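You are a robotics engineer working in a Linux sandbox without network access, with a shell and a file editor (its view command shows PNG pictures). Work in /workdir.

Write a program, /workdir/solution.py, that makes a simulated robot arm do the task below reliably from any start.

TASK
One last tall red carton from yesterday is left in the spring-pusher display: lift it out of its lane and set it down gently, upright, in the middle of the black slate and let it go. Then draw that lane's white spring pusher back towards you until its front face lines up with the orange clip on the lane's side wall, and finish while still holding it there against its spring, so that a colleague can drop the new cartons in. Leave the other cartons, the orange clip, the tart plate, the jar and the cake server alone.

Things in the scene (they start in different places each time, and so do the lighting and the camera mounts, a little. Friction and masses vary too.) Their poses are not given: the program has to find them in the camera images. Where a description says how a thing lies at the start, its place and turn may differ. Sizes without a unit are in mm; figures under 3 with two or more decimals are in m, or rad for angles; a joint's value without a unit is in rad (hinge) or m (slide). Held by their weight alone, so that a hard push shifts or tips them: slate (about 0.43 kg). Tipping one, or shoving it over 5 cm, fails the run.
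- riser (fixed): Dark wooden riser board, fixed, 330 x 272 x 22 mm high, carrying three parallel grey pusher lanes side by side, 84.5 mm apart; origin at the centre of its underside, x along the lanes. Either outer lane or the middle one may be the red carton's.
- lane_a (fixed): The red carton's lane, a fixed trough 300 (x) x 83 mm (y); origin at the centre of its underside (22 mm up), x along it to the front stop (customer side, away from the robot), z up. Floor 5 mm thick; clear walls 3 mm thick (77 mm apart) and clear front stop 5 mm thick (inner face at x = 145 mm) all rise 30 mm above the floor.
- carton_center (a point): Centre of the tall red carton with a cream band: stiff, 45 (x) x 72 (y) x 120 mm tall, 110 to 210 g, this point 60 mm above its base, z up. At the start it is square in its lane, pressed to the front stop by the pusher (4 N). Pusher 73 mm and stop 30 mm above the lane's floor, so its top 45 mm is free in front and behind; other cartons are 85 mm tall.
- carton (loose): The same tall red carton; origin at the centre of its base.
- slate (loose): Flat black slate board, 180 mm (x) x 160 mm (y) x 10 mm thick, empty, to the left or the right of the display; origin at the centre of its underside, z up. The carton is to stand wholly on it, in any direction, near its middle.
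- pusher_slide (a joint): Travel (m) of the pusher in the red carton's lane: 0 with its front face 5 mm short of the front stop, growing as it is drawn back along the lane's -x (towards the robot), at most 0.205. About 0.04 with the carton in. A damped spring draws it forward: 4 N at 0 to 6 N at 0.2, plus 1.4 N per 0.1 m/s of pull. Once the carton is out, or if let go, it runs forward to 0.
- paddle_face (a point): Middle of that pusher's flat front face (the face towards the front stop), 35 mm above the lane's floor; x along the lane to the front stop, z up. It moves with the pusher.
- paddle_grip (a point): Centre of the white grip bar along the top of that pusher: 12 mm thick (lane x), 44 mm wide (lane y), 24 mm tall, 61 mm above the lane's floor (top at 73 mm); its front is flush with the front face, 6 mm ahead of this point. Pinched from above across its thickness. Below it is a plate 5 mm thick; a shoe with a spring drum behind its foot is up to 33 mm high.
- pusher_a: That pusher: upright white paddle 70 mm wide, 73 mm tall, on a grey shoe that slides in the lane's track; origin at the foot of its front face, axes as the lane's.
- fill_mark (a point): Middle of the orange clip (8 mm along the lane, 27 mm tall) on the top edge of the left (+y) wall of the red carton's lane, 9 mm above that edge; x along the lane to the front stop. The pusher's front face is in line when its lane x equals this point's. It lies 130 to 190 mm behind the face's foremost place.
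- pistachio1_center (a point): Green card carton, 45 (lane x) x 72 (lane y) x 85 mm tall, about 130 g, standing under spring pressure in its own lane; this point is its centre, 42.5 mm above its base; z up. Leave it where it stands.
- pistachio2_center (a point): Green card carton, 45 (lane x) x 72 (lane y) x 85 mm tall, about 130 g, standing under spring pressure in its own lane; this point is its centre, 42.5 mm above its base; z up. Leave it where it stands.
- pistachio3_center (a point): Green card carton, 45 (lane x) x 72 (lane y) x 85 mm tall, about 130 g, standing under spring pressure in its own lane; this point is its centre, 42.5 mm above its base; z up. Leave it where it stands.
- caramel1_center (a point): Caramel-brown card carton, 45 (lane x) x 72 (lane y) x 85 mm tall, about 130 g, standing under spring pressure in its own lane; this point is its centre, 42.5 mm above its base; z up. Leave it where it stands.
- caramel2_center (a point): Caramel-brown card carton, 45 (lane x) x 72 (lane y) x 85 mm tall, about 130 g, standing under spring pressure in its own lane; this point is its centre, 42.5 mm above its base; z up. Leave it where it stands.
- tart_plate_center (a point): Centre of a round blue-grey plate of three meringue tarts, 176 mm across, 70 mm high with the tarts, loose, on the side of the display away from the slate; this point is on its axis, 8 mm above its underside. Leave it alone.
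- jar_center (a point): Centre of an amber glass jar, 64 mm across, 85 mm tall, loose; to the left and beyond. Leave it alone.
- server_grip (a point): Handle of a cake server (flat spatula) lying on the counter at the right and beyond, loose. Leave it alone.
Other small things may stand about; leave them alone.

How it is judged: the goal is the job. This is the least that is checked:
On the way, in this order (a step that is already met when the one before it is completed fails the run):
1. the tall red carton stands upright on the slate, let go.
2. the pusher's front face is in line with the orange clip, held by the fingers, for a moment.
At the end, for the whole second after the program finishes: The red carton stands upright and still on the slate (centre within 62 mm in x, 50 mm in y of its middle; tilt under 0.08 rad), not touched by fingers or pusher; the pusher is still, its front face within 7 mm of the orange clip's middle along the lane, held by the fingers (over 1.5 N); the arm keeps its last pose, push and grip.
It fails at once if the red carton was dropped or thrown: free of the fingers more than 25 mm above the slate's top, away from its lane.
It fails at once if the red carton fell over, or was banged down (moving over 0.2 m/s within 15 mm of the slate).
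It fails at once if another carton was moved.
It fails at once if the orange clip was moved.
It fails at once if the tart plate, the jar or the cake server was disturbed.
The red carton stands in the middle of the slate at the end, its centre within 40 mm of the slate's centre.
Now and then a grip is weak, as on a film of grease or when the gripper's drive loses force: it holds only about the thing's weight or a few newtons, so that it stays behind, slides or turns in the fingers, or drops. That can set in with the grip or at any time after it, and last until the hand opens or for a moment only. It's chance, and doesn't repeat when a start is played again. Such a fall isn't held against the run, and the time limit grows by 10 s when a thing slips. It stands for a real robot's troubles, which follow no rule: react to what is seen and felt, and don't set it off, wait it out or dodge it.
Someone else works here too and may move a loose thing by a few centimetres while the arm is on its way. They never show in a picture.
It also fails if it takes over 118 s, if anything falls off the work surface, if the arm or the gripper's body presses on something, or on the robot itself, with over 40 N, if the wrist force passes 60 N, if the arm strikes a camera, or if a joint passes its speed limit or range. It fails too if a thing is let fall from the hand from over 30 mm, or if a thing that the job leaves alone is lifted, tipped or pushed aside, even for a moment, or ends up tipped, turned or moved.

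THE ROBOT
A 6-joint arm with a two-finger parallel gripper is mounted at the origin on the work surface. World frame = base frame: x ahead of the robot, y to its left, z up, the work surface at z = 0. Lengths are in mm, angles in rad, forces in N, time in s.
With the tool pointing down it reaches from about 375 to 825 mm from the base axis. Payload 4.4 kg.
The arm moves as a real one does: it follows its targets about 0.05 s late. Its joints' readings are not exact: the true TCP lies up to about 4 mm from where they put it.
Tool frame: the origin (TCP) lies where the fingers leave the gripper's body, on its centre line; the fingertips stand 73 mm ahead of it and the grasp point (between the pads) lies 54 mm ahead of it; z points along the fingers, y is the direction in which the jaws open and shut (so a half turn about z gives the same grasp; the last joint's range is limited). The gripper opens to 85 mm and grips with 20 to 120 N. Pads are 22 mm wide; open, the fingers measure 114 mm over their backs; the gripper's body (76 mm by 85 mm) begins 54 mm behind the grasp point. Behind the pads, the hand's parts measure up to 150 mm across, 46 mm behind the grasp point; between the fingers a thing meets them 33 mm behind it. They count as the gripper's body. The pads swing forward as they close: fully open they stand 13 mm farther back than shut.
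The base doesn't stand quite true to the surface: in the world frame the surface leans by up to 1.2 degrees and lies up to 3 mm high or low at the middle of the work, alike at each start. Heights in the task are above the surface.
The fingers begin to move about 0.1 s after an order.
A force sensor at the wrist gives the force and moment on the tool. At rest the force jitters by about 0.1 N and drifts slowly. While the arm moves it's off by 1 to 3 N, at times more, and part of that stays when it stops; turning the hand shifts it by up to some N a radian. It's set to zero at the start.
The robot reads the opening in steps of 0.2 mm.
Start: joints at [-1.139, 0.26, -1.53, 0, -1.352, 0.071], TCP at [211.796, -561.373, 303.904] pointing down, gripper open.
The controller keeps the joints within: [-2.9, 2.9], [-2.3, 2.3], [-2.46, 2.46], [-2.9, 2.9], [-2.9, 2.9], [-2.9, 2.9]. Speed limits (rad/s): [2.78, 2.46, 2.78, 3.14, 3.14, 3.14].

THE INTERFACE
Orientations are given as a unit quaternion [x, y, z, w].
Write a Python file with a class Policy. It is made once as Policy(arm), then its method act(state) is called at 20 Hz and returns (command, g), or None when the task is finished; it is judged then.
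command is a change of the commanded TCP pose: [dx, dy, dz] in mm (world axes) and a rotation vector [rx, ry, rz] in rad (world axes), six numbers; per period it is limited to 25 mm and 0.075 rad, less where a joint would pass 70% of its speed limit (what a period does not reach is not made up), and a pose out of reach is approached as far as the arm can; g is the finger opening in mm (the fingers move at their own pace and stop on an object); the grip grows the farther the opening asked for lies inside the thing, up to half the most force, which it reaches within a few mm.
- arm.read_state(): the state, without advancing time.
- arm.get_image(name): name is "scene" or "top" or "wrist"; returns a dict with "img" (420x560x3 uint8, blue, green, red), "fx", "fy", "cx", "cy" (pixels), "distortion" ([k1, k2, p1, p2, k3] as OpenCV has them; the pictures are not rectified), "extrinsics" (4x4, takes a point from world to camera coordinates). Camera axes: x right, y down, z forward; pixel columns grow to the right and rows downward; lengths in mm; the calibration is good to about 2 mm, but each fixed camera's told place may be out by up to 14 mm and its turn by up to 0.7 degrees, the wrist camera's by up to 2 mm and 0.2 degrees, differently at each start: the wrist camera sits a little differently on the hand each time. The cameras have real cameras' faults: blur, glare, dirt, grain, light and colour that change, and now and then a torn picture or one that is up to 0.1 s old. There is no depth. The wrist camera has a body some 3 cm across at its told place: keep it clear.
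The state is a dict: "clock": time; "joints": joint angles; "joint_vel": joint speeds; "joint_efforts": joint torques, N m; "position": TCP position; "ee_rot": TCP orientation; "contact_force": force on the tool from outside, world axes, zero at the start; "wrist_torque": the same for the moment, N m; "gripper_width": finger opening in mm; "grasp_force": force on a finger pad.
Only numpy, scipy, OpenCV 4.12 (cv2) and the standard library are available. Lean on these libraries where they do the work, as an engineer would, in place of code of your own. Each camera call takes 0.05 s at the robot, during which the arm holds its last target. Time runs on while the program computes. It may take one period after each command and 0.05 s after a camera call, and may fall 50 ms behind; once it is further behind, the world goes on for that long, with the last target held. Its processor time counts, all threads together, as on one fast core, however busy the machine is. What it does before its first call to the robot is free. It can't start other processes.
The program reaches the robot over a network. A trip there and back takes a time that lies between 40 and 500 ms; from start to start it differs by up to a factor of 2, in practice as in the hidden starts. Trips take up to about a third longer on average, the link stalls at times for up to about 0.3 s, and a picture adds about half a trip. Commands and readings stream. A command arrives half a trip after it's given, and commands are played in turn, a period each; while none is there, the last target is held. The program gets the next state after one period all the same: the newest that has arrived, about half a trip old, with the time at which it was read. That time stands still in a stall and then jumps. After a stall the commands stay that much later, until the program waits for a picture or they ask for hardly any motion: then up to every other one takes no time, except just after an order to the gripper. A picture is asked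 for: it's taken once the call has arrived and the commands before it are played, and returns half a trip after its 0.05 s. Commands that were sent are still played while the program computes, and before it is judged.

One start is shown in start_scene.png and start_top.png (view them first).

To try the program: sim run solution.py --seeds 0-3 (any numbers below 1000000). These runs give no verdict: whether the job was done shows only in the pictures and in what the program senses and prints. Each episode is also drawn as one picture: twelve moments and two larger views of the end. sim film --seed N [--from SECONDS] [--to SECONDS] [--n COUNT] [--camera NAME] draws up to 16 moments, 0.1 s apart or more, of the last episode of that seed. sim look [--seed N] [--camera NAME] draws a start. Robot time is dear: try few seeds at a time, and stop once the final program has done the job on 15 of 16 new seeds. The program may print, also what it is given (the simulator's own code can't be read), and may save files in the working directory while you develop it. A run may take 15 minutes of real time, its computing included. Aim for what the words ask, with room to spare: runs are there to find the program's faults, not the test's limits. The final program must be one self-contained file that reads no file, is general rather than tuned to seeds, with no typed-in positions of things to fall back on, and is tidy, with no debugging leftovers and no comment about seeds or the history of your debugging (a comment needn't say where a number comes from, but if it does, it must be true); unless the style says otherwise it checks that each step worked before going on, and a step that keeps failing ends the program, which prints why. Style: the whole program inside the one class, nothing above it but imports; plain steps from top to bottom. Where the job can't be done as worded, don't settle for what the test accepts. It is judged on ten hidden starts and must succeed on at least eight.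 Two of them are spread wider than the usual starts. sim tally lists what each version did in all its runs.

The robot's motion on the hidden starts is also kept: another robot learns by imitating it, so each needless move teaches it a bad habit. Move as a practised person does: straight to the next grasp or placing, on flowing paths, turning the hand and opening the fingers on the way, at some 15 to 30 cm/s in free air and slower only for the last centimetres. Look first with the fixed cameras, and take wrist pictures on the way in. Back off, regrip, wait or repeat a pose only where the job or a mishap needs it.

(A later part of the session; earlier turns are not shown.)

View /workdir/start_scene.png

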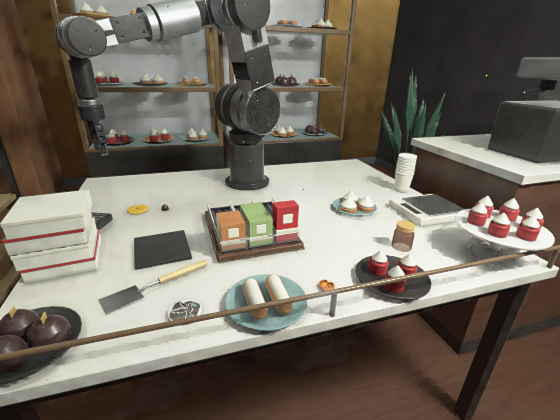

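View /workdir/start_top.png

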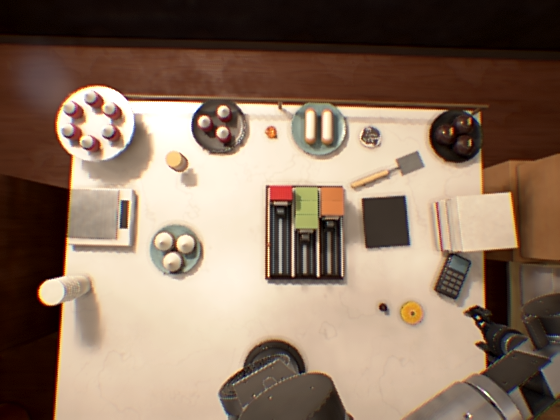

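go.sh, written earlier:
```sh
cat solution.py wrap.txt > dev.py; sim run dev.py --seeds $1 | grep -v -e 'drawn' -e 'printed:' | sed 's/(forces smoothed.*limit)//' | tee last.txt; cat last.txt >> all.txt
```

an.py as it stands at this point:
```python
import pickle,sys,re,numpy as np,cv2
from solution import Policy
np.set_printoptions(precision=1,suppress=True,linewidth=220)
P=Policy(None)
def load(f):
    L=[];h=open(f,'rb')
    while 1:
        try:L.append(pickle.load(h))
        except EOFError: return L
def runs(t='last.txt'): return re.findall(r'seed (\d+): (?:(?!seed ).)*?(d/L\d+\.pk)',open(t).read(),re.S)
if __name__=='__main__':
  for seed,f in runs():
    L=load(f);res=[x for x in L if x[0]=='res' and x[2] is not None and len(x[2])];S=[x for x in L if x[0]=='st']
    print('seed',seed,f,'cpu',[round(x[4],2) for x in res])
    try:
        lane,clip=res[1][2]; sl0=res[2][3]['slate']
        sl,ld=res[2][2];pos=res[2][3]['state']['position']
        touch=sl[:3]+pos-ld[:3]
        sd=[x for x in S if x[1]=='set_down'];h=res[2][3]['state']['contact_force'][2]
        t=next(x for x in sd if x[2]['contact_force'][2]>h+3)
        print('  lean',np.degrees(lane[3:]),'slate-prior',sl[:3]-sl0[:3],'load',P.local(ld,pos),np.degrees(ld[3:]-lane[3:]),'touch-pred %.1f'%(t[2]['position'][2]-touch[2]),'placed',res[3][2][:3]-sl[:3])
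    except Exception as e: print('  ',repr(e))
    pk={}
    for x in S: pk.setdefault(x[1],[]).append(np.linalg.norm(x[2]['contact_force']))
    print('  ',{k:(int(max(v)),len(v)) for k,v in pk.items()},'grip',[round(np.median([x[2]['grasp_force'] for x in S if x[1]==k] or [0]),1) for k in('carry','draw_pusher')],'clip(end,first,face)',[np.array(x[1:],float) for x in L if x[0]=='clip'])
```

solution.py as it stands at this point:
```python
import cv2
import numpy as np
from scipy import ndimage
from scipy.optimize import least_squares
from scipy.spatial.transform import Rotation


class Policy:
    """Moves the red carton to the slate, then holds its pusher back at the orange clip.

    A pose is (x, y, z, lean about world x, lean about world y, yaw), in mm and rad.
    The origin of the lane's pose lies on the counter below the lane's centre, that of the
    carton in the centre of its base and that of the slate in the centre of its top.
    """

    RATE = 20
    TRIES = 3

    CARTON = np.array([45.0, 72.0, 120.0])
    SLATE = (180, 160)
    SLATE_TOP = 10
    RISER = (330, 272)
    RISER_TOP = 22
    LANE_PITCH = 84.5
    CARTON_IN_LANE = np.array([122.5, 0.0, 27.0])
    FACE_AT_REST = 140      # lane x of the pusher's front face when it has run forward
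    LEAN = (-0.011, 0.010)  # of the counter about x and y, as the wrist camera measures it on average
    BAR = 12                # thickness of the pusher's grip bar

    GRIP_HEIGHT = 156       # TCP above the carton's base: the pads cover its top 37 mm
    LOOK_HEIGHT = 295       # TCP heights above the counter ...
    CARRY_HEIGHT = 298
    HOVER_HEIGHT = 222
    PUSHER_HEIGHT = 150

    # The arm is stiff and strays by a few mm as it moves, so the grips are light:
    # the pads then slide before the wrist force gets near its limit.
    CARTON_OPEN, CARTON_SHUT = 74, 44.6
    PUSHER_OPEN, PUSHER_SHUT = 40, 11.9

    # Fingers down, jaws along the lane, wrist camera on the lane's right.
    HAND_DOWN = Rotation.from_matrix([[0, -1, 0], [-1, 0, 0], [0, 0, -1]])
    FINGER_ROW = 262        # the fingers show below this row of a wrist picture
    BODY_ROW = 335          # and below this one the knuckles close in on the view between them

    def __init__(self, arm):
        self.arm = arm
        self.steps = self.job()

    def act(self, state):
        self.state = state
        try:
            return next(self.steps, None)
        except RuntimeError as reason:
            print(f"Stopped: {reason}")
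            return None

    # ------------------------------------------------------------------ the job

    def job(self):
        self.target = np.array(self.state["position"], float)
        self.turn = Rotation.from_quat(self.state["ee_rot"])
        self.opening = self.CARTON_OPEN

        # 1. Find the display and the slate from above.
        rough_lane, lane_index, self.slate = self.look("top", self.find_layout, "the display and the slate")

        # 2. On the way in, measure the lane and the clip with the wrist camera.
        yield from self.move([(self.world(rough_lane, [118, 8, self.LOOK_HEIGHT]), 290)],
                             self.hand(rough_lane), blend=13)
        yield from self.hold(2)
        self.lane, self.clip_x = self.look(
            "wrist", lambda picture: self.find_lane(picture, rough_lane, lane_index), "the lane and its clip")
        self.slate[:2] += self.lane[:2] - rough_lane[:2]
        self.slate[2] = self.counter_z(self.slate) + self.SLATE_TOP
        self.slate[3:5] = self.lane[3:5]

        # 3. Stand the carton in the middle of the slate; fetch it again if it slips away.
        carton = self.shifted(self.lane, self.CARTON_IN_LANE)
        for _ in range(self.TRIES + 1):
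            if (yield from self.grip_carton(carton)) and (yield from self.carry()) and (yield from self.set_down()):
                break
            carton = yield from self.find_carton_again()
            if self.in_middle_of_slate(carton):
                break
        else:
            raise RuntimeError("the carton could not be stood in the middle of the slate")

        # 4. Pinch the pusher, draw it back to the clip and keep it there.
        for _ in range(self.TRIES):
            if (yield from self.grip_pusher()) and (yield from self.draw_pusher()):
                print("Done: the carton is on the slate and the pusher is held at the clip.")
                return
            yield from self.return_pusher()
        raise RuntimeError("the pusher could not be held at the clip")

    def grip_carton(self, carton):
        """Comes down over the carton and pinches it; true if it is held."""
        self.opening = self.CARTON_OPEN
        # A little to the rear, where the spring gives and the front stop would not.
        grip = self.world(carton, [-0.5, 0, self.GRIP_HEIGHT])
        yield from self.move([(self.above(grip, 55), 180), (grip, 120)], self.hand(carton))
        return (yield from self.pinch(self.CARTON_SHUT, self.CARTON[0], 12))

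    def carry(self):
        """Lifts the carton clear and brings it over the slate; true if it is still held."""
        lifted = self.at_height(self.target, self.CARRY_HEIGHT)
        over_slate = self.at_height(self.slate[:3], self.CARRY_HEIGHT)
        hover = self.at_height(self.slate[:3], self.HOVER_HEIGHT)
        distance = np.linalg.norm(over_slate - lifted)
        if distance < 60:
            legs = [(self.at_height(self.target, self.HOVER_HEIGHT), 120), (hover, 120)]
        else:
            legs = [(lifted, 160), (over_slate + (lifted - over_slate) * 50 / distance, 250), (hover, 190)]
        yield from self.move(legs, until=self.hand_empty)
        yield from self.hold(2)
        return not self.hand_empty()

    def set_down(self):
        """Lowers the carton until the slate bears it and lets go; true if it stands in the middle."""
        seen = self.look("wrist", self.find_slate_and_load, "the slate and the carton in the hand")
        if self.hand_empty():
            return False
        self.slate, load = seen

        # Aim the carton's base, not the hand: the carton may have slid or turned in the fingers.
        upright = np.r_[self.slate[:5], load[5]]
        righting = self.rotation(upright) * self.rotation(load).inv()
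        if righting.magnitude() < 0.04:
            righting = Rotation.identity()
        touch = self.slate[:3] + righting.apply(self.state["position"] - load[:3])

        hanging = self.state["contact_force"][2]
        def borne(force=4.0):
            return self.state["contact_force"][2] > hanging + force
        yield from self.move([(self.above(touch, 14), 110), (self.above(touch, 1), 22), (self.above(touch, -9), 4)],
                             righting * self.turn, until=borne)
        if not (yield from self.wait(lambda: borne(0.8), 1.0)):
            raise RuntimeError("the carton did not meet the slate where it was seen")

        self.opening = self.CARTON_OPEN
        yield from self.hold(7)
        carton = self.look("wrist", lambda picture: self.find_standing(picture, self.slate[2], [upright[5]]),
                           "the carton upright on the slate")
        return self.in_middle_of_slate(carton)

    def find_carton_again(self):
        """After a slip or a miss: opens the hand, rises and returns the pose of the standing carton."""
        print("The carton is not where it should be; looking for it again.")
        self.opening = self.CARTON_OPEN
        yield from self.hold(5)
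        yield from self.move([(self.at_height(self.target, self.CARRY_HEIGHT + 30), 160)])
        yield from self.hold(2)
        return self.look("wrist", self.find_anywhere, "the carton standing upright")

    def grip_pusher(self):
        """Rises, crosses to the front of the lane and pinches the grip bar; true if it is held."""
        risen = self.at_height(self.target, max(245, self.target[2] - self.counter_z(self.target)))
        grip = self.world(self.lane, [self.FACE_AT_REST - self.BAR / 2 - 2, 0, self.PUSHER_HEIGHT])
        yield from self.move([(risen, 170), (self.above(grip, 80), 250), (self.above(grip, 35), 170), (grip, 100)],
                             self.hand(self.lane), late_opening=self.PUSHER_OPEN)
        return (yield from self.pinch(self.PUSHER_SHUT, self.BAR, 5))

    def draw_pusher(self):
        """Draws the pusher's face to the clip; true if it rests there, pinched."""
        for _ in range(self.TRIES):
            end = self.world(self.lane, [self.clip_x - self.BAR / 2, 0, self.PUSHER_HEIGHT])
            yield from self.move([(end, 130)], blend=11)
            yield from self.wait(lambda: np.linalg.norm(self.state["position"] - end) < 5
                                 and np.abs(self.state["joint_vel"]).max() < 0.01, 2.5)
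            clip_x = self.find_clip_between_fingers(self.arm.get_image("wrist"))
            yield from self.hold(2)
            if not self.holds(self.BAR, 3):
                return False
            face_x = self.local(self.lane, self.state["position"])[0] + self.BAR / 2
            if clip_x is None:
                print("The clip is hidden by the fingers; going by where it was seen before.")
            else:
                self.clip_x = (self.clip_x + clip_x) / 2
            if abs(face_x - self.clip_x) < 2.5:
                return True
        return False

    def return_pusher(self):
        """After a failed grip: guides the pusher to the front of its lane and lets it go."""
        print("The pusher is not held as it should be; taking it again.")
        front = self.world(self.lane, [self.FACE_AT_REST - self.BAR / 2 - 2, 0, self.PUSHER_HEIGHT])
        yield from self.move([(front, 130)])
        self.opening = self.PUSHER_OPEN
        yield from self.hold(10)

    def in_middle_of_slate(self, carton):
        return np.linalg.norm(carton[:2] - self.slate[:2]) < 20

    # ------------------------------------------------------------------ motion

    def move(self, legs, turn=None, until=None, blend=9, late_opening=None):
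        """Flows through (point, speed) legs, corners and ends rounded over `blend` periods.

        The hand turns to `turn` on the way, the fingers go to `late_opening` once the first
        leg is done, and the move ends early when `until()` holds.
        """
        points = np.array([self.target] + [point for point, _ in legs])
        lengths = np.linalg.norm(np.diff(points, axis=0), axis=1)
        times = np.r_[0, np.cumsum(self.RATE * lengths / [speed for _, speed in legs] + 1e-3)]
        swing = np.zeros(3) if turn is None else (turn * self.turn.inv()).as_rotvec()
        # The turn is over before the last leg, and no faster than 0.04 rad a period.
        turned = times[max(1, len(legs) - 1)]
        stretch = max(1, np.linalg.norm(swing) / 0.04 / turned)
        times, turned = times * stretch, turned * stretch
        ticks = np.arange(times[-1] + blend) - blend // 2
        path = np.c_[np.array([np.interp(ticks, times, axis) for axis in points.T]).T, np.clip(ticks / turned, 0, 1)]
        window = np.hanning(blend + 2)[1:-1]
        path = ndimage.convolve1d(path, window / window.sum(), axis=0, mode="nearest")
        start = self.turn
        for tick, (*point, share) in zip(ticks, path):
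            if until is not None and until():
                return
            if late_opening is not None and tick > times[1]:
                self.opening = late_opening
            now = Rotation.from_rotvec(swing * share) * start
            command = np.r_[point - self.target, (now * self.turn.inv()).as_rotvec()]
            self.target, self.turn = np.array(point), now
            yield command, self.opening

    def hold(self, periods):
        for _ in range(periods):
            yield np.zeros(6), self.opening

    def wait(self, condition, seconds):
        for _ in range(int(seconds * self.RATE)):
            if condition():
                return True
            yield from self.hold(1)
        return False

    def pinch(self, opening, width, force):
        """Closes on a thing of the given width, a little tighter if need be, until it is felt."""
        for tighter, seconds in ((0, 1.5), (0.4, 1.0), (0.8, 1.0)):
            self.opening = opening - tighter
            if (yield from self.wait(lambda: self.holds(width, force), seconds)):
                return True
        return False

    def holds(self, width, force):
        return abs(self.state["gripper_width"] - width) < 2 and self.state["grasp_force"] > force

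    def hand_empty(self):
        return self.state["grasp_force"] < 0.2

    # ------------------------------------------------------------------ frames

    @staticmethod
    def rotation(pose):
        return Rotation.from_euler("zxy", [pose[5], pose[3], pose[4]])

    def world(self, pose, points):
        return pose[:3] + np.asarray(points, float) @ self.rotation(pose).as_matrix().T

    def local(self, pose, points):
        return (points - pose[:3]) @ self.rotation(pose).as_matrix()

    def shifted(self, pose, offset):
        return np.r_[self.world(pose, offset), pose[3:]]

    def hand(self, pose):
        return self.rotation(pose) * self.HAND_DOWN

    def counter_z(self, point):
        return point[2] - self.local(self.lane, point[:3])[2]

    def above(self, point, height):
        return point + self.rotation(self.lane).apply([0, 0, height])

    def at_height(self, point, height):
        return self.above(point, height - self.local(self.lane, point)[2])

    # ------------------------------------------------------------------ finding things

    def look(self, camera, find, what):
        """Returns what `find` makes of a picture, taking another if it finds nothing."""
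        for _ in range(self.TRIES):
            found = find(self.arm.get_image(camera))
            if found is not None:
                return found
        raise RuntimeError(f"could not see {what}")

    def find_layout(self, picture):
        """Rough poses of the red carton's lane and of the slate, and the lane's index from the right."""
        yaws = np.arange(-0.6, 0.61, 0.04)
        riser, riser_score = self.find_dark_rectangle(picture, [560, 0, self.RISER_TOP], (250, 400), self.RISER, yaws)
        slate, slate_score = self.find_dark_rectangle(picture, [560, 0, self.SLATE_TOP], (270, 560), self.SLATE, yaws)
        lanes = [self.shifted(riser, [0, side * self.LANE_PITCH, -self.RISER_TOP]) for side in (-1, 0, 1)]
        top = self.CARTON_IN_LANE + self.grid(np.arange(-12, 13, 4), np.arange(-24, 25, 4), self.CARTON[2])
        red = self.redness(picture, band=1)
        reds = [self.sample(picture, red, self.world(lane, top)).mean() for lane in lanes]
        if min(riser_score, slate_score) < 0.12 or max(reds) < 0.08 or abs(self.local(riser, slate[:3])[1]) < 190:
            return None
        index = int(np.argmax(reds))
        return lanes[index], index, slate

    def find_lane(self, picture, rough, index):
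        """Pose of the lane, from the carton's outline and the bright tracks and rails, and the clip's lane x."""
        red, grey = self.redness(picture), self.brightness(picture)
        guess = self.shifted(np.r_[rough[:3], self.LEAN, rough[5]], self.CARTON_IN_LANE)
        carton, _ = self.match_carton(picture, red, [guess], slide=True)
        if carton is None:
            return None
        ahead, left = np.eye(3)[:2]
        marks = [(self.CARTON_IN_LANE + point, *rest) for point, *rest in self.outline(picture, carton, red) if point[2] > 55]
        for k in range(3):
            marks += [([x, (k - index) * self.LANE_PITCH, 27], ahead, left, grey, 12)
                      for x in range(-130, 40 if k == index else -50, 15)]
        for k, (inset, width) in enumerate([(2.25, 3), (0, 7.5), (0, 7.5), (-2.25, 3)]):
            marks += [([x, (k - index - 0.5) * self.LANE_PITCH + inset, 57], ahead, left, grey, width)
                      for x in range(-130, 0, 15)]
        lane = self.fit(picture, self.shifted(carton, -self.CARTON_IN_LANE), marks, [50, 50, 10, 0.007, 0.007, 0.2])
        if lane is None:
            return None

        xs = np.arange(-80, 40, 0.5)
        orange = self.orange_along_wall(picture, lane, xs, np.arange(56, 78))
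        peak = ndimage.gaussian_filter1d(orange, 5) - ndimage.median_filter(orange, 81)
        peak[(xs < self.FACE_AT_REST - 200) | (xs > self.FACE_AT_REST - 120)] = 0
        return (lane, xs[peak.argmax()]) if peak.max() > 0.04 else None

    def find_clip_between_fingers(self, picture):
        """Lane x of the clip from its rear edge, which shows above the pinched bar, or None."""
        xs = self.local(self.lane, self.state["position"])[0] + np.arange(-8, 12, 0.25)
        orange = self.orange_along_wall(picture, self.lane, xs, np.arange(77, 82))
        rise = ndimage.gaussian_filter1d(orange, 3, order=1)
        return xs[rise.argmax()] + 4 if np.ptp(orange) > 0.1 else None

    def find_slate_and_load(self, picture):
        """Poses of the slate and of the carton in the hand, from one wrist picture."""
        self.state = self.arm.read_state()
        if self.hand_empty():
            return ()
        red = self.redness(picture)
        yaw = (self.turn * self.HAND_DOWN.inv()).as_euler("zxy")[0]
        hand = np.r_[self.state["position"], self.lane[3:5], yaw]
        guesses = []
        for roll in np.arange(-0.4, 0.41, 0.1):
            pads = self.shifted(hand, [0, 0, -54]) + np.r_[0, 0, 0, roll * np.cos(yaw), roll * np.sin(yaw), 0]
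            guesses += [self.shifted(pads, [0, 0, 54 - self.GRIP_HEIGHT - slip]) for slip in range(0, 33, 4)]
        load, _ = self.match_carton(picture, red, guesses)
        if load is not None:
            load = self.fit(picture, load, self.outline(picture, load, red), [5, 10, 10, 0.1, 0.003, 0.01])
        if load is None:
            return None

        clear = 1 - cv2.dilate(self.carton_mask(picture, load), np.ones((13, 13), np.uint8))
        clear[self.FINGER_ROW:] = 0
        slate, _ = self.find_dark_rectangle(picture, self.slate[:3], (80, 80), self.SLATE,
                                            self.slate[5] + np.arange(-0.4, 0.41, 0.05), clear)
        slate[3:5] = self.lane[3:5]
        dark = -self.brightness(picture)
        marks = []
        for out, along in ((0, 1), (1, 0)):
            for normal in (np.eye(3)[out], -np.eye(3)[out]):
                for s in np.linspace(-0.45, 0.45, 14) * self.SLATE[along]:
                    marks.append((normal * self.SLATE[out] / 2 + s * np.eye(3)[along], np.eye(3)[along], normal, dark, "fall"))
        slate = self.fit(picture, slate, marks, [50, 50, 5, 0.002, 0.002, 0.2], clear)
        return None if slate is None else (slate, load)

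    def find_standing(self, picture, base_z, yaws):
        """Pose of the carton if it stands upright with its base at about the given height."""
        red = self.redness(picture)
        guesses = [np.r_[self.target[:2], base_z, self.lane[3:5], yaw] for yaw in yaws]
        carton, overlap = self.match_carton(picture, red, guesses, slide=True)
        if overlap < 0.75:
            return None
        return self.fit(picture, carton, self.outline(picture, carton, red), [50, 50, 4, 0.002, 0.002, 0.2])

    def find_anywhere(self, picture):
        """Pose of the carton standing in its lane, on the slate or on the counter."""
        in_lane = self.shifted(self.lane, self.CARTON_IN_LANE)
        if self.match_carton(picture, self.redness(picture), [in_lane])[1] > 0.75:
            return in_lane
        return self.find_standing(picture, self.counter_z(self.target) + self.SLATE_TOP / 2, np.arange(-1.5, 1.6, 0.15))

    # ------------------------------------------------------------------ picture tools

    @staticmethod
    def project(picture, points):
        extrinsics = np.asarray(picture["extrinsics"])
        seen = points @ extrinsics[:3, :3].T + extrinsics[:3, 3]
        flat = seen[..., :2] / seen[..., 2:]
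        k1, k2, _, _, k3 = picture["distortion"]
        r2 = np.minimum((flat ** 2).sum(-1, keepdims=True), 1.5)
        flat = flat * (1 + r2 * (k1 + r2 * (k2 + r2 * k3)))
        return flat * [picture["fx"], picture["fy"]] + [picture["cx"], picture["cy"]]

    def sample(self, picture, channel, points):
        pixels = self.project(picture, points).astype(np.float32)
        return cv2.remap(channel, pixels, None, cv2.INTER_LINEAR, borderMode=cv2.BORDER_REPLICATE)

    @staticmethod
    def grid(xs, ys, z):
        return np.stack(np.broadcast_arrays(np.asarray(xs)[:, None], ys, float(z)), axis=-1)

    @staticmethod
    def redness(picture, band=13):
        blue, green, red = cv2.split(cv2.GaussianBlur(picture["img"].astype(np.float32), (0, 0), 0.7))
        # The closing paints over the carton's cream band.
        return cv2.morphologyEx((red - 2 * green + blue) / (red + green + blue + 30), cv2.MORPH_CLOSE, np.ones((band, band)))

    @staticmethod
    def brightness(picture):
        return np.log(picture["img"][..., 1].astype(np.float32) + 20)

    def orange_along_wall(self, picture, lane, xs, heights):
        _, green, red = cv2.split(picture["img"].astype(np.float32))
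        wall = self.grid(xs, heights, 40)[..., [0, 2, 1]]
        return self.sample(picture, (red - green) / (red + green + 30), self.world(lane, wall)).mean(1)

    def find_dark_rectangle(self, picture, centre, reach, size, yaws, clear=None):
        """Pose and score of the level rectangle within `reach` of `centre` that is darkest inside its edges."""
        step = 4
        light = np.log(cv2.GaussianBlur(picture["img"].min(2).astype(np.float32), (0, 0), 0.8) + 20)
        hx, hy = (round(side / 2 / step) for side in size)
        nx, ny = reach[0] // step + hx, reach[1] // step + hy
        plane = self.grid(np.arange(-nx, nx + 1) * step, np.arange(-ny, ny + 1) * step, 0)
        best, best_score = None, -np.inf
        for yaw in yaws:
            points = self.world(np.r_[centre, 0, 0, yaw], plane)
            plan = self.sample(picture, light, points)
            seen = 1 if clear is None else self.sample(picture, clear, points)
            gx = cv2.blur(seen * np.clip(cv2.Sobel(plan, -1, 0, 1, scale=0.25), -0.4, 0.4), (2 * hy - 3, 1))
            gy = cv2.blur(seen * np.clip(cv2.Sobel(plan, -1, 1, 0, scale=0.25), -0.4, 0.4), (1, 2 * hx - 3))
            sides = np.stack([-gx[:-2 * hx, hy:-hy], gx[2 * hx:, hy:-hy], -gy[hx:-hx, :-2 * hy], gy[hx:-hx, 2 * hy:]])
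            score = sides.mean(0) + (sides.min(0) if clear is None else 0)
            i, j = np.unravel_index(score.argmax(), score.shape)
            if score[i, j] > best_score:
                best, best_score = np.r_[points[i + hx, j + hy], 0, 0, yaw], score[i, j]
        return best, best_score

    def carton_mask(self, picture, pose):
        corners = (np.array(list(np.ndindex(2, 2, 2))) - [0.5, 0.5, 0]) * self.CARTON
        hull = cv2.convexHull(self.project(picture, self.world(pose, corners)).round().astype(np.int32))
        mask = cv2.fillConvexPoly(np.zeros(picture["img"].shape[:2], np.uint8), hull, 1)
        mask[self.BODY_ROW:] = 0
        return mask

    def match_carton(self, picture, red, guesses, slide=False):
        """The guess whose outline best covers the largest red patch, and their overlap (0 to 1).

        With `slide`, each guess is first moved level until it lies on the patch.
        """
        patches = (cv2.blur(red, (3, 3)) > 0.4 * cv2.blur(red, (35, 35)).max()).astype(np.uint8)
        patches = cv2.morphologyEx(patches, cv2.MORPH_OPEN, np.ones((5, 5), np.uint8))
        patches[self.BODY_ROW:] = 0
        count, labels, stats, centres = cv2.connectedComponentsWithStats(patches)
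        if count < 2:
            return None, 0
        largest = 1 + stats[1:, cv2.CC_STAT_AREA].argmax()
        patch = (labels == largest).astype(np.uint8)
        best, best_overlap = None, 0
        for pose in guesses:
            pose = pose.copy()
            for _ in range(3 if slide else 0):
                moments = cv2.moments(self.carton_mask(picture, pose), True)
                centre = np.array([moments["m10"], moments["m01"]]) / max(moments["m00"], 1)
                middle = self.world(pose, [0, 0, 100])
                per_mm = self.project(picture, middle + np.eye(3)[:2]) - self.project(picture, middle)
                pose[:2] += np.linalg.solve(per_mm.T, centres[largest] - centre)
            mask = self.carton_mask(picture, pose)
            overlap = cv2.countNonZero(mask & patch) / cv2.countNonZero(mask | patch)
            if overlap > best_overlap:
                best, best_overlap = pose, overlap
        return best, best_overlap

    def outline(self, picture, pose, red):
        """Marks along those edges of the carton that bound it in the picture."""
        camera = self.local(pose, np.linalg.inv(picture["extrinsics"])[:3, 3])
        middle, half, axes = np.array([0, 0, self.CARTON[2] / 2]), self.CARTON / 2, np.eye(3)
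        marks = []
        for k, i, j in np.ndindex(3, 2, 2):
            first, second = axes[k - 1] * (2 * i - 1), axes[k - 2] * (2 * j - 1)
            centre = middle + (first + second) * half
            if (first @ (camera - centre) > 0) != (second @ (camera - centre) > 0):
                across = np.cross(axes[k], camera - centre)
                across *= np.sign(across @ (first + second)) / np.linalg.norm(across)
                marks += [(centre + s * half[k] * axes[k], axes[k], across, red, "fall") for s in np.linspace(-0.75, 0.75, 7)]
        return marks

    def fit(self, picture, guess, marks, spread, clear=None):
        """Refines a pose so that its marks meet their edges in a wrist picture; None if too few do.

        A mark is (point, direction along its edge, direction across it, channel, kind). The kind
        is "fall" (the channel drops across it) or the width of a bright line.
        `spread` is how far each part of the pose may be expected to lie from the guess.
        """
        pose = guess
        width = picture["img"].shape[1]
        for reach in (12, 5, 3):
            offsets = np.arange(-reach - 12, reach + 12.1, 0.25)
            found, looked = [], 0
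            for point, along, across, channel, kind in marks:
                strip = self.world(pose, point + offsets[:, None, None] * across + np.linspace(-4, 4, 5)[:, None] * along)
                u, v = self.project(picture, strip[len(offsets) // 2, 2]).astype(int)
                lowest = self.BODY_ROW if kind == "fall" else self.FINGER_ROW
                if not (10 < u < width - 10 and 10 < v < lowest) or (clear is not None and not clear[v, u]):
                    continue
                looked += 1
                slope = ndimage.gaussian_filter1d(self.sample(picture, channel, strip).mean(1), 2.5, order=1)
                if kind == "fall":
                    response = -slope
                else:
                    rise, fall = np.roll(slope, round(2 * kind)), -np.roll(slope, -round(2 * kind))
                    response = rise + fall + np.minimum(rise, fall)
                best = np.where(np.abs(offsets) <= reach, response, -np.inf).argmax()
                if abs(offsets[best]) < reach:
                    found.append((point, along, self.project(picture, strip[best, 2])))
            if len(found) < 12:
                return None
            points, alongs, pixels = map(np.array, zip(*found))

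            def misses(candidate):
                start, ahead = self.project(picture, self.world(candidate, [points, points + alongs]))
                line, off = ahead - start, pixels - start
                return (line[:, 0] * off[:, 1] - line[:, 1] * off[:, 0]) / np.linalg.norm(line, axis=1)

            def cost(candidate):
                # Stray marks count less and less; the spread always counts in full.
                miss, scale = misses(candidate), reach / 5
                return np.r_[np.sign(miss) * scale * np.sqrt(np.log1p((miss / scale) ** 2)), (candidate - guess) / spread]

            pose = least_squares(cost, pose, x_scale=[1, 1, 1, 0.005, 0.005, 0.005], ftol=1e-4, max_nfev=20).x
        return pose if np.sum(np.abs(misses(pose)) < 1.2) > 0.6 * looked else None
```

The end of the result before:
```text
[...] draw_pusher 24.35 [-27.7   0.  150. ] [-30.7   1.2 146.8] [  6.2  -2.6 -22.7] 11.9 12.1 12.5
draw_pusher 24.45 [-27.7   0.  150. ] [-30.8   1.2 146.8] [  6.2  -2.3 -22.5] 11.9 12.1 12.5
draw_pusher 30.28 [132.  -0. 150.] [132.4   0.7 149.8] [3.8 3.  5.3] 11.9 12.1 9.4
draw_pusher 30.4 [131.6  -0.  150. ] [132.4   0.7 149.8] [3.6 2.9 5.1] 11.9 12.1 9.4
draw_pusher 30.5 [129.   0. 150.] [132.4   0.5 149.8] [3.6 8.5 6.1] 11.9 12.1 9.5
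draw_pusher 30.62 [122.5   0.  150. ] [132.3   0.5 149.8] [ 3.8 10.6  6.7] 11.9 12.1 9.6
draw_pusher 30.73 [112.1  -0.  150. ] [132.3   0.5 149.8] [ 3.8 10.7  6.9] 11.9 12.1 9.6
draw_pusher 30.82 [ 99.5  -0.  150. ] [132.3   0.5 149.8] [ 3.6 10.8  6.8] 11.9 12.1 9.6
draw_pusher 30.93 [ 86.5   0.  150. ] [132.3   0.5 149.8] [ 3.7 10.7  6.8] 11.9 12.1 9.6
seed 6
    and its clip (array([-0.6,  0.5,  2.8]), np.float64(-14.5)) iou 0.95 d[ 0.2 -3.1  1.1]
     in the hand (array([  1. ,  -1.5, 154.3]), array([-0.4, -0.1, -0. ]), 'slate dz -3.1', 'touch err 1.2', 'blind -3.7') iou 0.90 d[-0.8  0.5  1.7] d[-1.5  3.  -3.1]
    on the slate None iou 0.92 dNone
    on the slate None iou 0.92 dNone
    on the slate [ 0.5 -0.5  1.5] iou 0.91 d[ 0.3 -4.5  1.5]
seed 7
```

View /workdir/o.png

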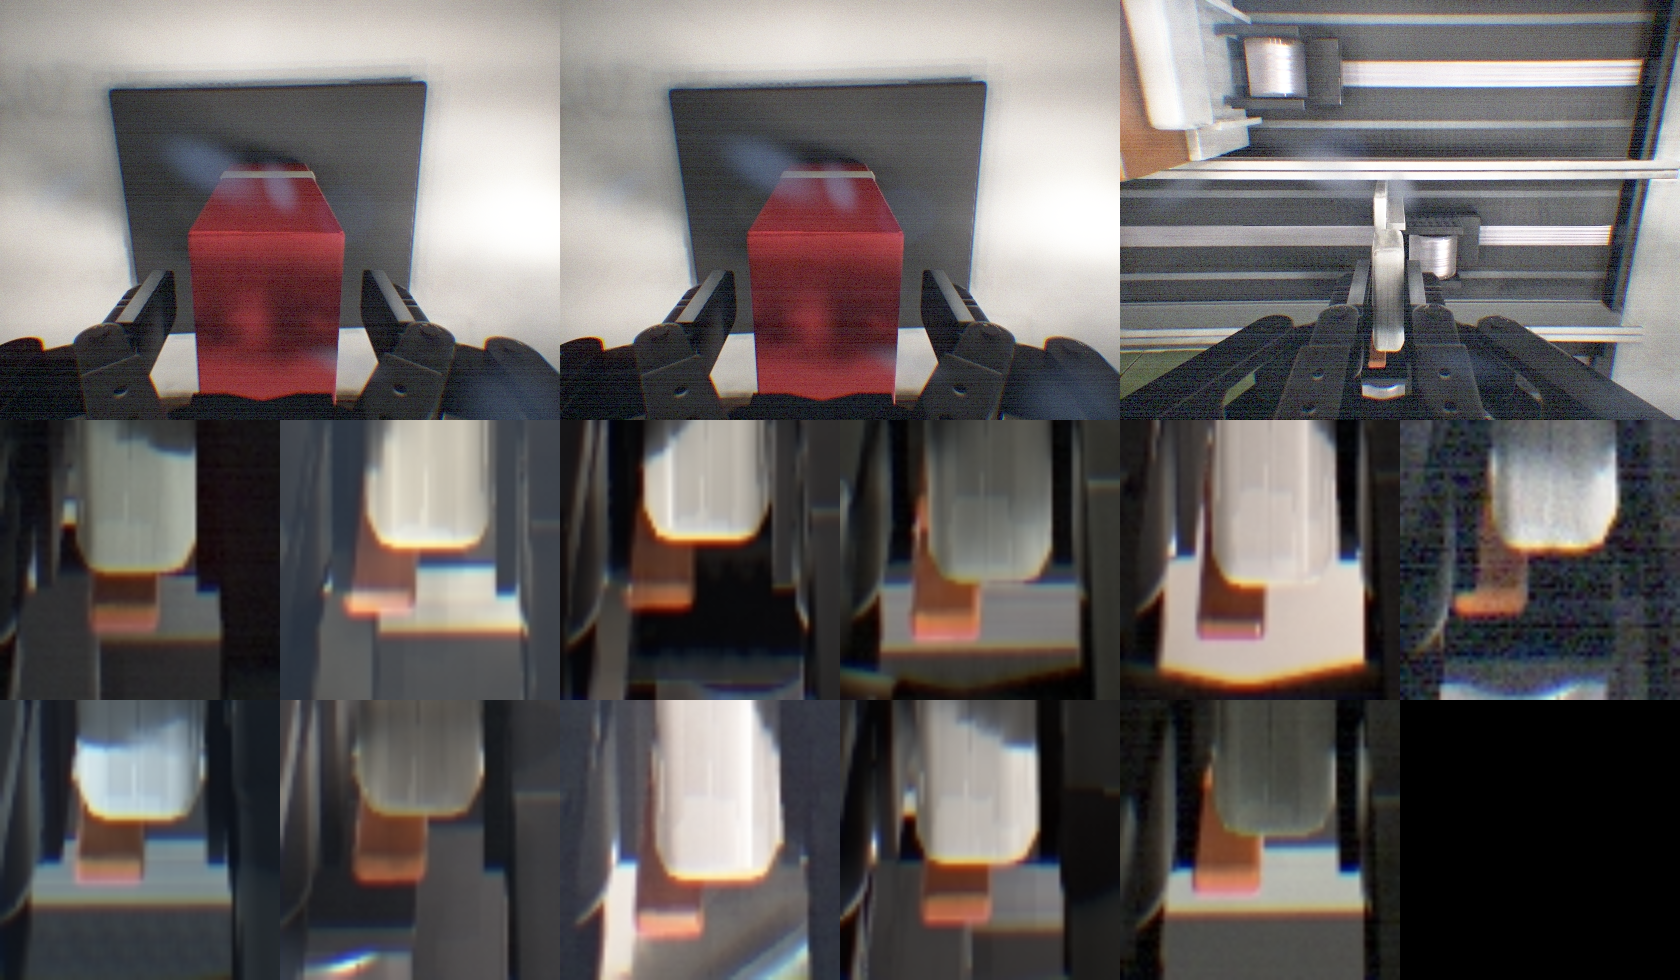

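```bash
cd /workdir; python3 - <<'E'
s=open('solution.py').read()
def between(a,b,new):
    global s
    i=s.index(a);j=s.index(b,i);s=s[:i]+new+s[j:]
def rep(a,b):
    global s
    assert a in s,a
    s=s.replace(a,b)
between("    GRIP_HEIGHT =","    # Fingers down",'''    GRIP_HEIGHT = 156       # TCP above the carton's base: the pads cover its top 37 mm
    CARRY_HEIGHT = 306      # TCP above the counter: clears the other cartons even if the load slides
    HOVER_HEIGHT = 198      # ... with the carton about 30 mm above the slate
    CROSS_HEIGHT = 240      # ... with the empty fingers well above all cartons
    PUSHER_HEIGHT = 150     # ... with the pads on the grip bar

    # The arm is stiff and strays by a few mm as it moves, so the grips are light:
    # the pads then slide before the wrist force gets near its limit.
    CARTON_OPEN, CARTON_SHUT = 74, 44.6
    PUSHER_OPEN, PUSHER_GUIDE, PUSHER_SHUT = 40, 12.7, 11.7

''')
between("        # 2. On the way in","    # ------------------------------------------------------------------ motion",'''        # 2. On the way in, measure the lane and the clip with the wrist camera.
        self.lane, self.clip_x = yield from self.approach_lane(rough_lane, lane_index)
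        self.slate[:2] += self.lane[:2] - rough_lane[:2]
        self.slate[:5] = *self.at_height(self.slate[:3], self.SLATE_TOP), *self.lane[3:5]

        # 3. Stand the carton in the middle of the slate; fetch it again if it slips away.
        carton = self.shifted(self.lane, self.CARTON_IN_LANE)
        for _ in range(self.TRIES + 1):
            held = (yield from self.grip_carton(carton)) and (yield from self.carry())
            carton = (yield from self.set_down()) if held else None
            if carton is None:
                carton = yield from self.find_carton_again()
            if np.linalg.norm(carton[:2] - self.slate[:2]) < 20:
                break
        else:
            raise RuntimeError("the carton could not be stood in the middle of the slate")

        # 4. Take the pusher, draw it back to the clip and keep it there.
        for _ in range(self.TRIES):
            if (yield from self.grip_pusher()) and (yield from self.draw_pusher()):
                print("Done: the carton is on the slate and the pusher is held at the clip.")
                return
            yield from self.return_pusher()
        raise RuntimeError("the pusher could not be held at the clip")

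    def approach_lane(self, rough, index):
        """Goes above the carton; returns the lane's pose and the clip's lane x.

        The later viewpoints serve only if glare or dirt spoils the first.
        """
        for viewpoint in ([118, 8, 295], [100, 25, 275], [135, -5, 265], [110, 10, 320]):
            yield from self.move([(self.world(rough, viewpoint), 290)], self.hand(rough), blend=13)
            yield from self.hold(2)
            found = self.find_lane(self.arm.get_image("wrist"), rough, index)
            if found is not None:
                return found
        raise RuntimeError("could not see the lane and its clip")

    def grip_carton(self, carton):
        """Comes down over the carton and pinches it; true if it is held."""
        self.opening = self.CARTON_OPEN
        # A little to the rear, where the spring gives and the front stop would not.
        grip = self.world(carton, [-0.5, 0, self.GRIP_HEIGHT])
        lead_in = [(self.above(grip, 60), 180)] if self.target[2] > grip[2] + 60 else []
        yield from self.move(lead_in + [(grip, 120)], self.hand(carton))
        return (yield from self.pinch(self.CARTON_SHUT, self.CARTON[0], 11))

    def carry(self):
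        """Lifts the carton clear and brings it just over the slate; true if it is still held."""
        over_slate = self.at_height(self.slate[:3], self.CARRY_HEIGHT)
        hover = self.at_height(self.slate[:3], self.HOVER_HEIGHT)
        for _ in range(self.TRIES):
            lifted = self.at_height(self.target, self.CARRY_HEIGHT)
            distance = np.linalg.norm(over_slate - lifted)
            if distance < 55:
                legs, turn = [(self.at_height(self.target, self.HOVER_HEIGHT), 120), (hover, 120)], None
            else:
                legs = [(lifted, 160), (over_slate + (lifted - over_slate) * 50 / distance, 250), (hover, 170)]
                turn = self.hand(self.lane)
            if (yield from self.move(legs, turn, until=self.grip_gone)):
                yield from self.hold(2)
                return True
            if (yield from self.hand_is_empty()):
                return False
        raise RuntimeError("the grip on the carton keeps fading")

    def set_down(self):
        """Lowers the carton until the slate bears it and lets go; returns its pose, or None if it is lost."""
        for _ in range(self.TRIES):
            picture = self.arm.get_image("wrist")
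            self.state = self.arm.read_state()
            if self.grip_gone() and (yield from self.hand_is_empty()):
                return None
            load = self.find_load(picture)
            slate = None if load is None else self.find_slate(picture, load)
            if slate is not None:
                break
        else:
            raise RuntimeError("could not see the slate and the carton in the hand")
        self.slate = slate

        # Aim the carton's base, not the hand: the carton may have slid or turned in the fingers.
        righting = self.rotation(np.r_[slate[:5], load[5]]) * self.rotation(load).inv()
        if righting.magnitude() < 0.04:
            righting = Rotation.identity()
        touch = slate[:3] + righting.apply(self.state["position"] - load[:3])
        hanging = self.state["contact_force"][2]
        legs = [(self.above(touch, 12), 100), (self.above(touch, 0.5), 25), (self.above(touch, -10), 4)]
        yield from self.move(legs, righting * self.turn, until=lambda: self.state["contact_force"][2] > hanging + 4)

        self.opening = self.CARTON_OPEN
        yield from self.hold(7)
        picture = self.arm.get_image("wrist")
        return self.find_standing(picture, slate[2], [load[5]])

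    def find_carton_again(self):
        """After a slip or a miss: opens the hand, rises and returns the pose of the standing carton."""
        print("The carton is not where it should be; looking for it again.")
        self.opening = self.CARTON_OPEN
        yield from self.hold(5)
        yield from self.move([(self.at_height(self.target, self.CARRY_HEIGHT + 20), 160)])
        yield from self.hold(2)
        return self.look("wrist", self.find_anywhere, "the carton standing upright")

    def grip_pusher(self):
        """Rises, crosses to the front of the lane and closes round the grip bar; true if it is felt."""
        grip = self.pusher_grip(self.FACE_AT_REST - 2)
        legs = [(grip, 100)]
        if np.linalg.norm(self.target - grip) > 10:
            legs = [(self.at_height(self.target, self.CROSS_HEIGHT), 170),
                    (self.above(grip, 80), 250), (self.above(grip, 35), 170)] + legs
        yield from self.move(legs, self.hand(self.lane), late_opening=self.PUSHER_OPEN)
        return (yield from self.pinch(self.PUSHER_GUIDE, self.BAR, 1.2))

    def draw_pusher(self):
        """Draws the pusher's face to the clip and pinches it there; true if it rests in line."""
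        yield from self.move([(self.pusher_grip(self.clip_x), 140)], blend=13)
        for _ in range(self.TRIES):
            yield from self.hold(4)
            if not (yield from self.pinch(self.PUSHER_SHUT, self.BAR, 6)):
                return False
            yield from self.wait(lambda: np.abs(self.state["joint_vel"]).max() < 0.01, 2)
            seen_x = self.find_clip_between_fingers(self.arm.get_image("wrist"))
            yield from self.hold(1)
            if not self.holds(self.BAR, 3):
                return False
            clip_x = self.clip_x if seen_x is None else (self.clip_x + seen_x) / 2
            error = clip_x - (self.local(self.lane, self.state["position"])[0] + self.BAR / 2)
            if abs(error) < 3:
                return True
            self.opening = self.PUSHER_GUIDE
            yield from self.move([(self.target + self.rotation(self.lane).apply([error, 0, 0]), 20)])
            yield from self.hold(8)
        return False

    def return_pusher(self):
        """After a failed grip: guides the pusher to the front of its lane and lets it go."""
        print("The pusher is not held as it should be; taking it again.")
        self.opening = self.PUSHER_GUIDE
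        yield from self.move([(self.pusher_grip(self.FACE_AT_REST - 2), 130)])
        self.opening = self.PUSHER_OPEN
        yield from self.hold(12)

    def pusher_grip(self, face_x):
        """Where the TCP holds the pusher when its front face is at this lane x."""
        return self.world(self.lane, [face_x - self.BAR / 2, 0, self.PUSHER_HEIGHT])

''')
rep('''leg is done, and the move ends early when `until()` holds.''','''leg is done, and the move ends early, returning false, when `until()` holds.''')
rep("""                return
            if late_opening""","""                return False
            if late_opening""")
rep("""            yield command, self.opening
""","""            yield command, self.opening
        return True
""")
between("    def hand_empty","    # ------------------------------------------------------------------ frames",'''    def grip_gone(self):
        return self.state["grasp_force"] < 0.2

    def hand_is_empty(self):
        """Closes a little further to tell a lost carton from a grip that only faded."""
        self.opening = self.CARTON_SHUT - 1.3
        empty = yield from self.wait(lambda: self.state["gripper_width"] < self.CARTON_SHUT - 0.7 and self.grip_gone(), 1.2)
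        self.opening = self.CARTON_SHUT
        return empty

''')
between("    def counter_z","    def above","")
between("    def find_clip_between_fingers","    # ------------------------------------------------------------------ picture tools",'''    def find_clip_between_fingers(self, picture):
        """Lane x of the clip, whose top shows beyond the pinched bar, or None if it does not."""
        xs = self.local(self.lane, self.state["position"])[0] + np.arange(-8, 20, 0.25)
        orange = ndimage.gaussian_filter1d(self.orange_along_wall(picture, self.lane, xs, np.arange(76, 82)), 10)
        return xs[orange.argmax()] if orange.max() - np.median(orange) > 0.04 else None

    def find_load(self, picture):
        """Pose of the carton in the hand, which may have slid down or swung between the pads."""
        red = self.redness(picture)
        yaw = (self.turn * self.HAND_DOWN.inv()).as_euler("zxy")[0]
        pads = self.shifted(np.r_[self.state["position"], self.lane[3:5], yaw], [0, 0, -54])
        guesses = [self.shifted(pads + swing * np.r_[0, 0, 0, np.cos(yaw), np.sin(yaw), 0], [0, 0, 54 - self.GRIP_HEIGHT - slid])
                   for swing in np.arange(-0.4, 0.41, 0.1) for slid in range(0, 37, 4)]
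        guess, overlap = self.match_carton(picture, red, guesses)
        if overlap < 0.7:
            return None
        load = self.fit(picture, guess, self.outline(picture, guess, red), [5, 10, 10, 0.1, 0.003, 0.01])
        return guess if load is None else load

    def find_slate(self, picture, carton):
        """Pose of the slate near where it was last seen, from the edges that the carton and fingers leave clear."""
        clear = 1 - cv2.dilate(self.carton_mask(picture, carton), np.ones((13, 13), np.uint8))
        clear[self.FINGER_ROW:] = 0
        guess, score = self.find_dark_rectangle(picture, self.slate[:3], (72, 72), self.SLATE,
                                                self.slate[5] + np.arange(-0.4, 0.41, 0.05), clear)
        if score < 0.06:
            return None
        guess[:5] = *self.at_height(guess[:3], self.SLATE_TOP), *self.lane[3:5]
        dark, axes = -self.brightness(picture), np.eye(3)
        marks = [(side * axes[out] * self.SLATE[out] / 2 + s * axes[1 - out] * self.SLATE[1 - out],
                  axes[1 - out], side * axes[out], dark, "fall")
                 for out in (0, 1) for side in (-1, 1) for s in np.linspace(-0.45, 0.45, 14)]
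        slate = self.fit(picture, guess, marks, [50, 50, 4, 0.002, 0.002, 0.2], clear)
        return guess if slate is None else slate

    def find_standing(self, picture, base_z, yaws):
        """Pose of the carton if it stands upright at about this height; a slate beneath it is measured anew."""
        red = self.redness(picture)
        guesses = [np.r_[self.target[:2], base_z, self.lane[3:5], yaw] for yaw in yaws]
        guess, overlap = self.match_carton(picture, red, guesses, slide=True)
        if overlap < 0.8:
            return None
        carton = self.fit(picture, guess, self.outline(picture, guess, red), [50, 50, 4, 0.002, 0.002, 0.2])
        carton = guess if carton is None else carton
        if np.linalg.norm(carton[:2] - self.slate[:2]) < 70:
            slate = self.find_slate(picture, carton)
            self.slate = self.slate if slate is None else slate
        return carton

    def find_anywhere(self, picture):
        """Pose of the carton standing in its lane, on the slate or on the counter."""
        in_lane = self.shifted(self.lane, self.CARTON_IN_LANE)
        if self.match_carton(picture, self.redness(picture), [in_lane])[1] > 0.75:
            return in_lane
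        # Half a turn of yaws, all within the last joint's range.
        yaws = np.arctan2(self.target[1], self.target[0]) + np.arange(-1.1, 2.05, 0.15)
        return self.find_standing(picture, self.at_height(self.target, self.SLATE_TOP / 2)[2], yaws)

''')
rep("< 1.2) > 0.6 * looked","< 1.2) > 0.55 * looked")
rep("(red - green) / (red + green + 30), self.world(lane","(red - green) / (red + green + 60), self.world(lane")
rep("peak.max() > 0.04","peak.max() > 0.035")
open('solution.py','w').write(s)

w=open('wrap.txt').read()
w=w[:w.index("    def look(")]+'''
def _spy(name):
    def f(s,*a):
        pre={k:np.copy(v) if isinstance(v,np.ndarray) else v for k,v in s.__dict__.items() if k in('lane','slate','target','turn','state','clip_x')}
        r=getattr(_Base,name)(s,*a); s.rec(('res',name,r,pre,a[1:],np.copy(getattr(s,'slate',0))))
        if r is None: print('MISS',name)
        return r
    setattr(Policy,name,f)
for _n in 'find_layout find_lane find_load find_slate find_standing find_anywhere find_clip_between_fingers'.split(): _spy(_n)
'''
open('wrap.txt','w').write(w)
a=open('an.py').read()
a=a[:a.index("if __name__")]+'''if __name__=='__main__':
  for seed,f in runs():
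    L=load(f);S=[x for x in L if x[0]=='st'];r={}
    for x in L:
        if x[0]=='res' and x[2] is not None: r.setdefault(x[1],[]).append(x)
    try:
        lane,clip=r['find_lane'][0][2];P.lane=lane;x=r['find_load'][-1];ld=x[2];pos=x[3]['state']['position'];h=x[3]['state']['contact_force'][2]
        sl=r['find_slate'][-2][2];pl=r['find_standing'][-1]
        t=next((y[2]['position'][2] for y in S if y[2]['clock']>x[3]['state']['clock'] and y[2]['contact_force'][2]>h+3),0)
        e=[x[2] for x in r.get('find_clip_between_fingers',[])]
        print(seed,'lean',np.degrees(lane[3:]),'slate-prior',sl[:3]-x[3]['slate'][:3],'load',P.local(ld,pos),'touch-pred %.1f'%(t-(sl[:3]+pos-ld[:3])[2]),'placed',pl[2][:3]-pl[5][:3],'clip',clip,np.array(e),'face %.1f'%(P.local(lane,S[-1][2]['position'])[0]+6))
    except Exception as e: print(seed,repr(e))
    pk={}
    for x in S: pk.setdefault(x[1][:9],[]).append(np.linalg.norm(x[2]['contact_force']))
    print('     ',{k:(int(max(v)),len(v)) for k,v in pk.items()},'grip %.0f %.0f'%(np.median([x[2]['grasp_force'] for x in S if x[1]=='carry'] or [0]),S[-1][2]['grasp_force']))
'''
open('an.py','w').write(a)
E
cat > rp_old.py <<'E'
from an import *
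for seed,fn in runs('all.txt'):
    L=load(fn);out=[]
    for i,x in enumerate(L):
        if x[0]=='clip': 
            P.state=[y for y in L[:i] if y[0]=='st'][-1][2];out+=['clip',x[2],P.find_clip_between_fingers(L[i-1][2])]
        if x[0]!='res':continue
        pic=L[i-1][2];P.__dict__.update(x[3]);w=x[1]
        if 'display' in w: lay=P.find_layout(pic)
        elif 'hand' in w: ld=P.find_load(pic);out+=[P.local(ld,P.state['position']),P.find_slate(pic,ld)[:3]-x[2][0][:3]]
        elif 'on the slate' in w: out+=[P.find_standing(pic,P.slate[2],[P.lane[5]])[:3]-P.slate[:3]]
    print(seed,*[round(o,1) if isinstance(o,float) else o for o in out])
E
python3 rp_old.py; mv all.txt old.txt
```

```text
0 [  1.3   0.7 155.2] [ 0. -0.  0.] [-1.1  0.3  1.8] [-1.2  0.3  2. ] [-0.6  0.7 -0.8]
1 [ -0.4  -2.6 158.6] [ 0. -0.  0.] [ 0.9 -0.4  1.4] clip -4.5 -5.7
2 [  0.5  -0.2 151.7] [ 0.   0.  -0.1] [-1.6 -3.6 -0.6] [-1.3 -3.7  0.1] clip 0.5 -0.9
3 [  1.1  -0.2 154. ] [ 0. -0. -0.] [-0.9  1.5  0.4] clip -6.5 -8.0
4 [  0.8  -1.7 153.3] [ 0.  -0.   0.1] [ 1.4 -0.3  1. ] clip -25.5 -26.1
5 [  1.5  -2.1 155.9] [-0.  -0.  -0.1] [ 0.5 -2.3  1.8] clip 8.0 7.0
6 [  1.   -1.5 154.3] [-0.  0.  0.] [0.  0.2 0.3] [-0.   0.3  0.8] [ 0.3 -0.3  1.5] clip -14.5 -16.5 clip -17.6 -17.5
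7 [  0.3  -1.1 159.1] [ 0.   0.  -0.1] [0.2 1.2 2. ] clip -47.5 -48.5
8 [  0.2  -1.  156.9] [0. 0. 0.] [0.7 1.4 2.1] clip -28.5 -28.3
9 [  1.7  -2.2 155.7] [0. 0. 0.] [ 0.6 -1.5  2.3] clip -31.5 -33.6
10 [ -0.1  -2.1 157.1] [ 0. -0. -0.] [ 0.6 -0.6 -0.9] clip -41.5 -44.2
11 [  0.6  -2.2 158.4] [0.  0.  0.1] [ 2.  -1.1  1.3] clip -21.5 -23.7 clip -21.6 -23.5 clip -21.7 -23.7 clip -21.7 -22.2
```

```bash
cd /workdir; bash go.sh 12-19; python3 an.py
```

```text
seed 12: ran (22.05 s, 0.65 s of it while the program computed)
  peaks : {'wrist_N': 25.71, 'joint_speed': 0.25}
    d/L14040296.pk
    Done: the carton is on the slate and the pusher is held at the clip.
seed 13: ran (26.46 s, 0.6 s of it while the program computed)
  peaks : {'wrist_N': 33.4, 'joint_speed': 0.21}; upsets: ['slate was moved 32 mm at 2.8 s']
    d/L14040473.pk
    Done: the carton is on the slate and the pusher is held at the clip.
seed 14: ran (23.62 s, 0.62 s of it while the program computed)
  peaks : {'wrist_N': 30.27, 'joint_speed': 0.24}
    d/L14040498.pk
    Done: the carton is on the slate and the pusher is held at the clip.
seed 15: ran (21.1 s, 0.63 s of it while the program computed)
  peaks : {'wrist_N': 35.96, 'joint_speed': 0.25}
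    d/L14040371.pk
    Done: the carton is on the slate and the pusher is held at the clip.
seed 16: ran (24.76 s, 0.6 s of it while the program computed)
  peaks : {'wrist_N': 38.91, 'joint_speed': 0.26}; upsets: ['slate was moved 20 mm at 10.0 s']
    d/L14061440.pk
    Done: the carton is on the slate and the pusher is held at the clip.
seed 17: ran (23.25 s, 0.57 s of it while the program computed)
  peaks : {'wrist_N': 42.87, 'joint_speed': 0.23}
    d/L14062297.pk
    Done: the carton is on the slate and the pusher is held at the clip.
seed 18: ran (24.32 s, 0.59 s of it while the program computed)
  peaks : {'wrist_N': 22.01, 'joint_speed': 0.21}; upsets: ['slate was moved 35 mm at 10.6 s']
    d/L14062979.pk
    Done: the carton is on the slate and the pusher is held at the clip.
seed 19: ran (23.2 s, 0.57 s of it while the program computed)
  peaks : {'wrist_N': 32.95, 'joint_speed': 0.22}
    d/L14067356.pk
    Done: the carton is on the slate and the pusher is held at the clip.
8 run
12 lean [-0.5  0.5 -5.6] slate-prior [ 4.6 -9.8 -2. ] load [  0.4  -1.8 153. ] touch-pred 1.6 placed [ 2.2 -1.1  1.7] clip 0.0 [-1.2] face 1.0
      {'approach_': (3, 66), 'grip_cart': (11, 41), 'carry': (6, 59), 'set_down': (25, 48), 'grip_push': (23, 69), 'draw_push': (9, 49), '': (5, 1)} grip 18 9
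13 lean [-0.7  0.6  9.3] slate-prior [-15.6 -32.4  -5. ] load [  1.5  -1.9 154. ] touch-pred 1.8 placed [ 3.6 -2.  -0.3] clip -17.5 [-18.2] face -16.0
      {'approach_': (3, 69), 'grip_cart': (15, 46), 'carry': (19, 74), 'set_down': (20, 51), 'grip_push': (23, 90), 'draw_push': (11, 59), '': (5, 1)} grip 24 10
14 lean [-0.6  0.5  1. ] slate-prior [ 5.7 -0.6 -1.2] load [  0.7  -1.6 153.8] touch-pred 2.6 placed [-2.  -1.3  1.8] clip -6.0 [-8.] face -7.2
      {'approach_': (3, 69), 'grip_cart': (12, 46), 'carry': (16, 59), 'set_down': (29, 35), 'grip_push': (27, 72), 'draw_push': (11, 54), '': (5, 1)} grip 20 12
15 lean [-0.4  0.6 -7.3] slate-prior [ 0.5  6.6 -2.6] load [ -1.3  -1.1 152.2] touch-pred 2.3 placed [-0.6 -0.7  1.1] clip -46.0 [-47.5] face -46.7
      {'approach_': (2, 53), 'grip_cart': (12, 41), 'carry': (16, 57), 'set_down': (36, 38), 'grip_push': (35, 67), 'draw_push': (11, 56), '': (6, 1)} grip 14 10
16 lean [-0.6  0.5 -9.9] slate-prior [20.3  7.2 -1.9] load [  0.4  -0.6 154.6] touch-pred -0.4 placed [1.  1.5 2.2] clip -6.0 [-5.7] face -5.7
      {'approach_': (2, 53), 'grip_cart': (10, 43), 'carry': (6, 82), 'set_down': (46, 54), 'grip_push': (34, 92), 'draw_push': (10, 52), '': (5, 1)} grip 18 10
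17 lean [-0.4  0.6 -2.5] slate-prior [ 8.7 -6.2 -4.4] load [ -0.   -2.1 152.9] touch-pred 1.9 placed [0.2 1.5 1.7] clip 1.0 [0.2] face 0.9
      {'approach_': (2, 65), 'grip_cart': (1, 43), 'carry': (13, 66), 'set_down': (50, 40), 'grip_push': (40, 77), 'draw_push': (11, 51), '': (5, 1)} grip 17 10
18 lean [-0.6  0.6  1.2] slate-prior [36.4 24.2 -1.5] load [ -0.    5.4 155.7] touch-pred 1.0 placed [ -0.3 -12.9   2.5] clip -27.0 [-27.7] face -26.2
      {'approach_': (3, 61), 'grip_cart': (1, 42), 'carry': (22, 79), 'set_down': (22, 44), 'grip_push': (14, 90), 'draw_push': (11, 54), '': (7, 1)} grip 18 9
19 lean [-0.6  0.6  4.4] slate-prior [ 0.6  0.3 -4. ] load [ -0.3  -2.2 154.9] touch-pred 0.3 placed [ 0.8 -1.   3. ] clip -44.5 [-44.3] face -45.3
      {'approach_': (4, 62), 'grip_cart': (1, 41), 'carry': (17, 68), 'set_down': (28, 44), 'grip_push': (21, 80), 'draw_push': (11, 57), '': (6, 1)} grip 19 11
```

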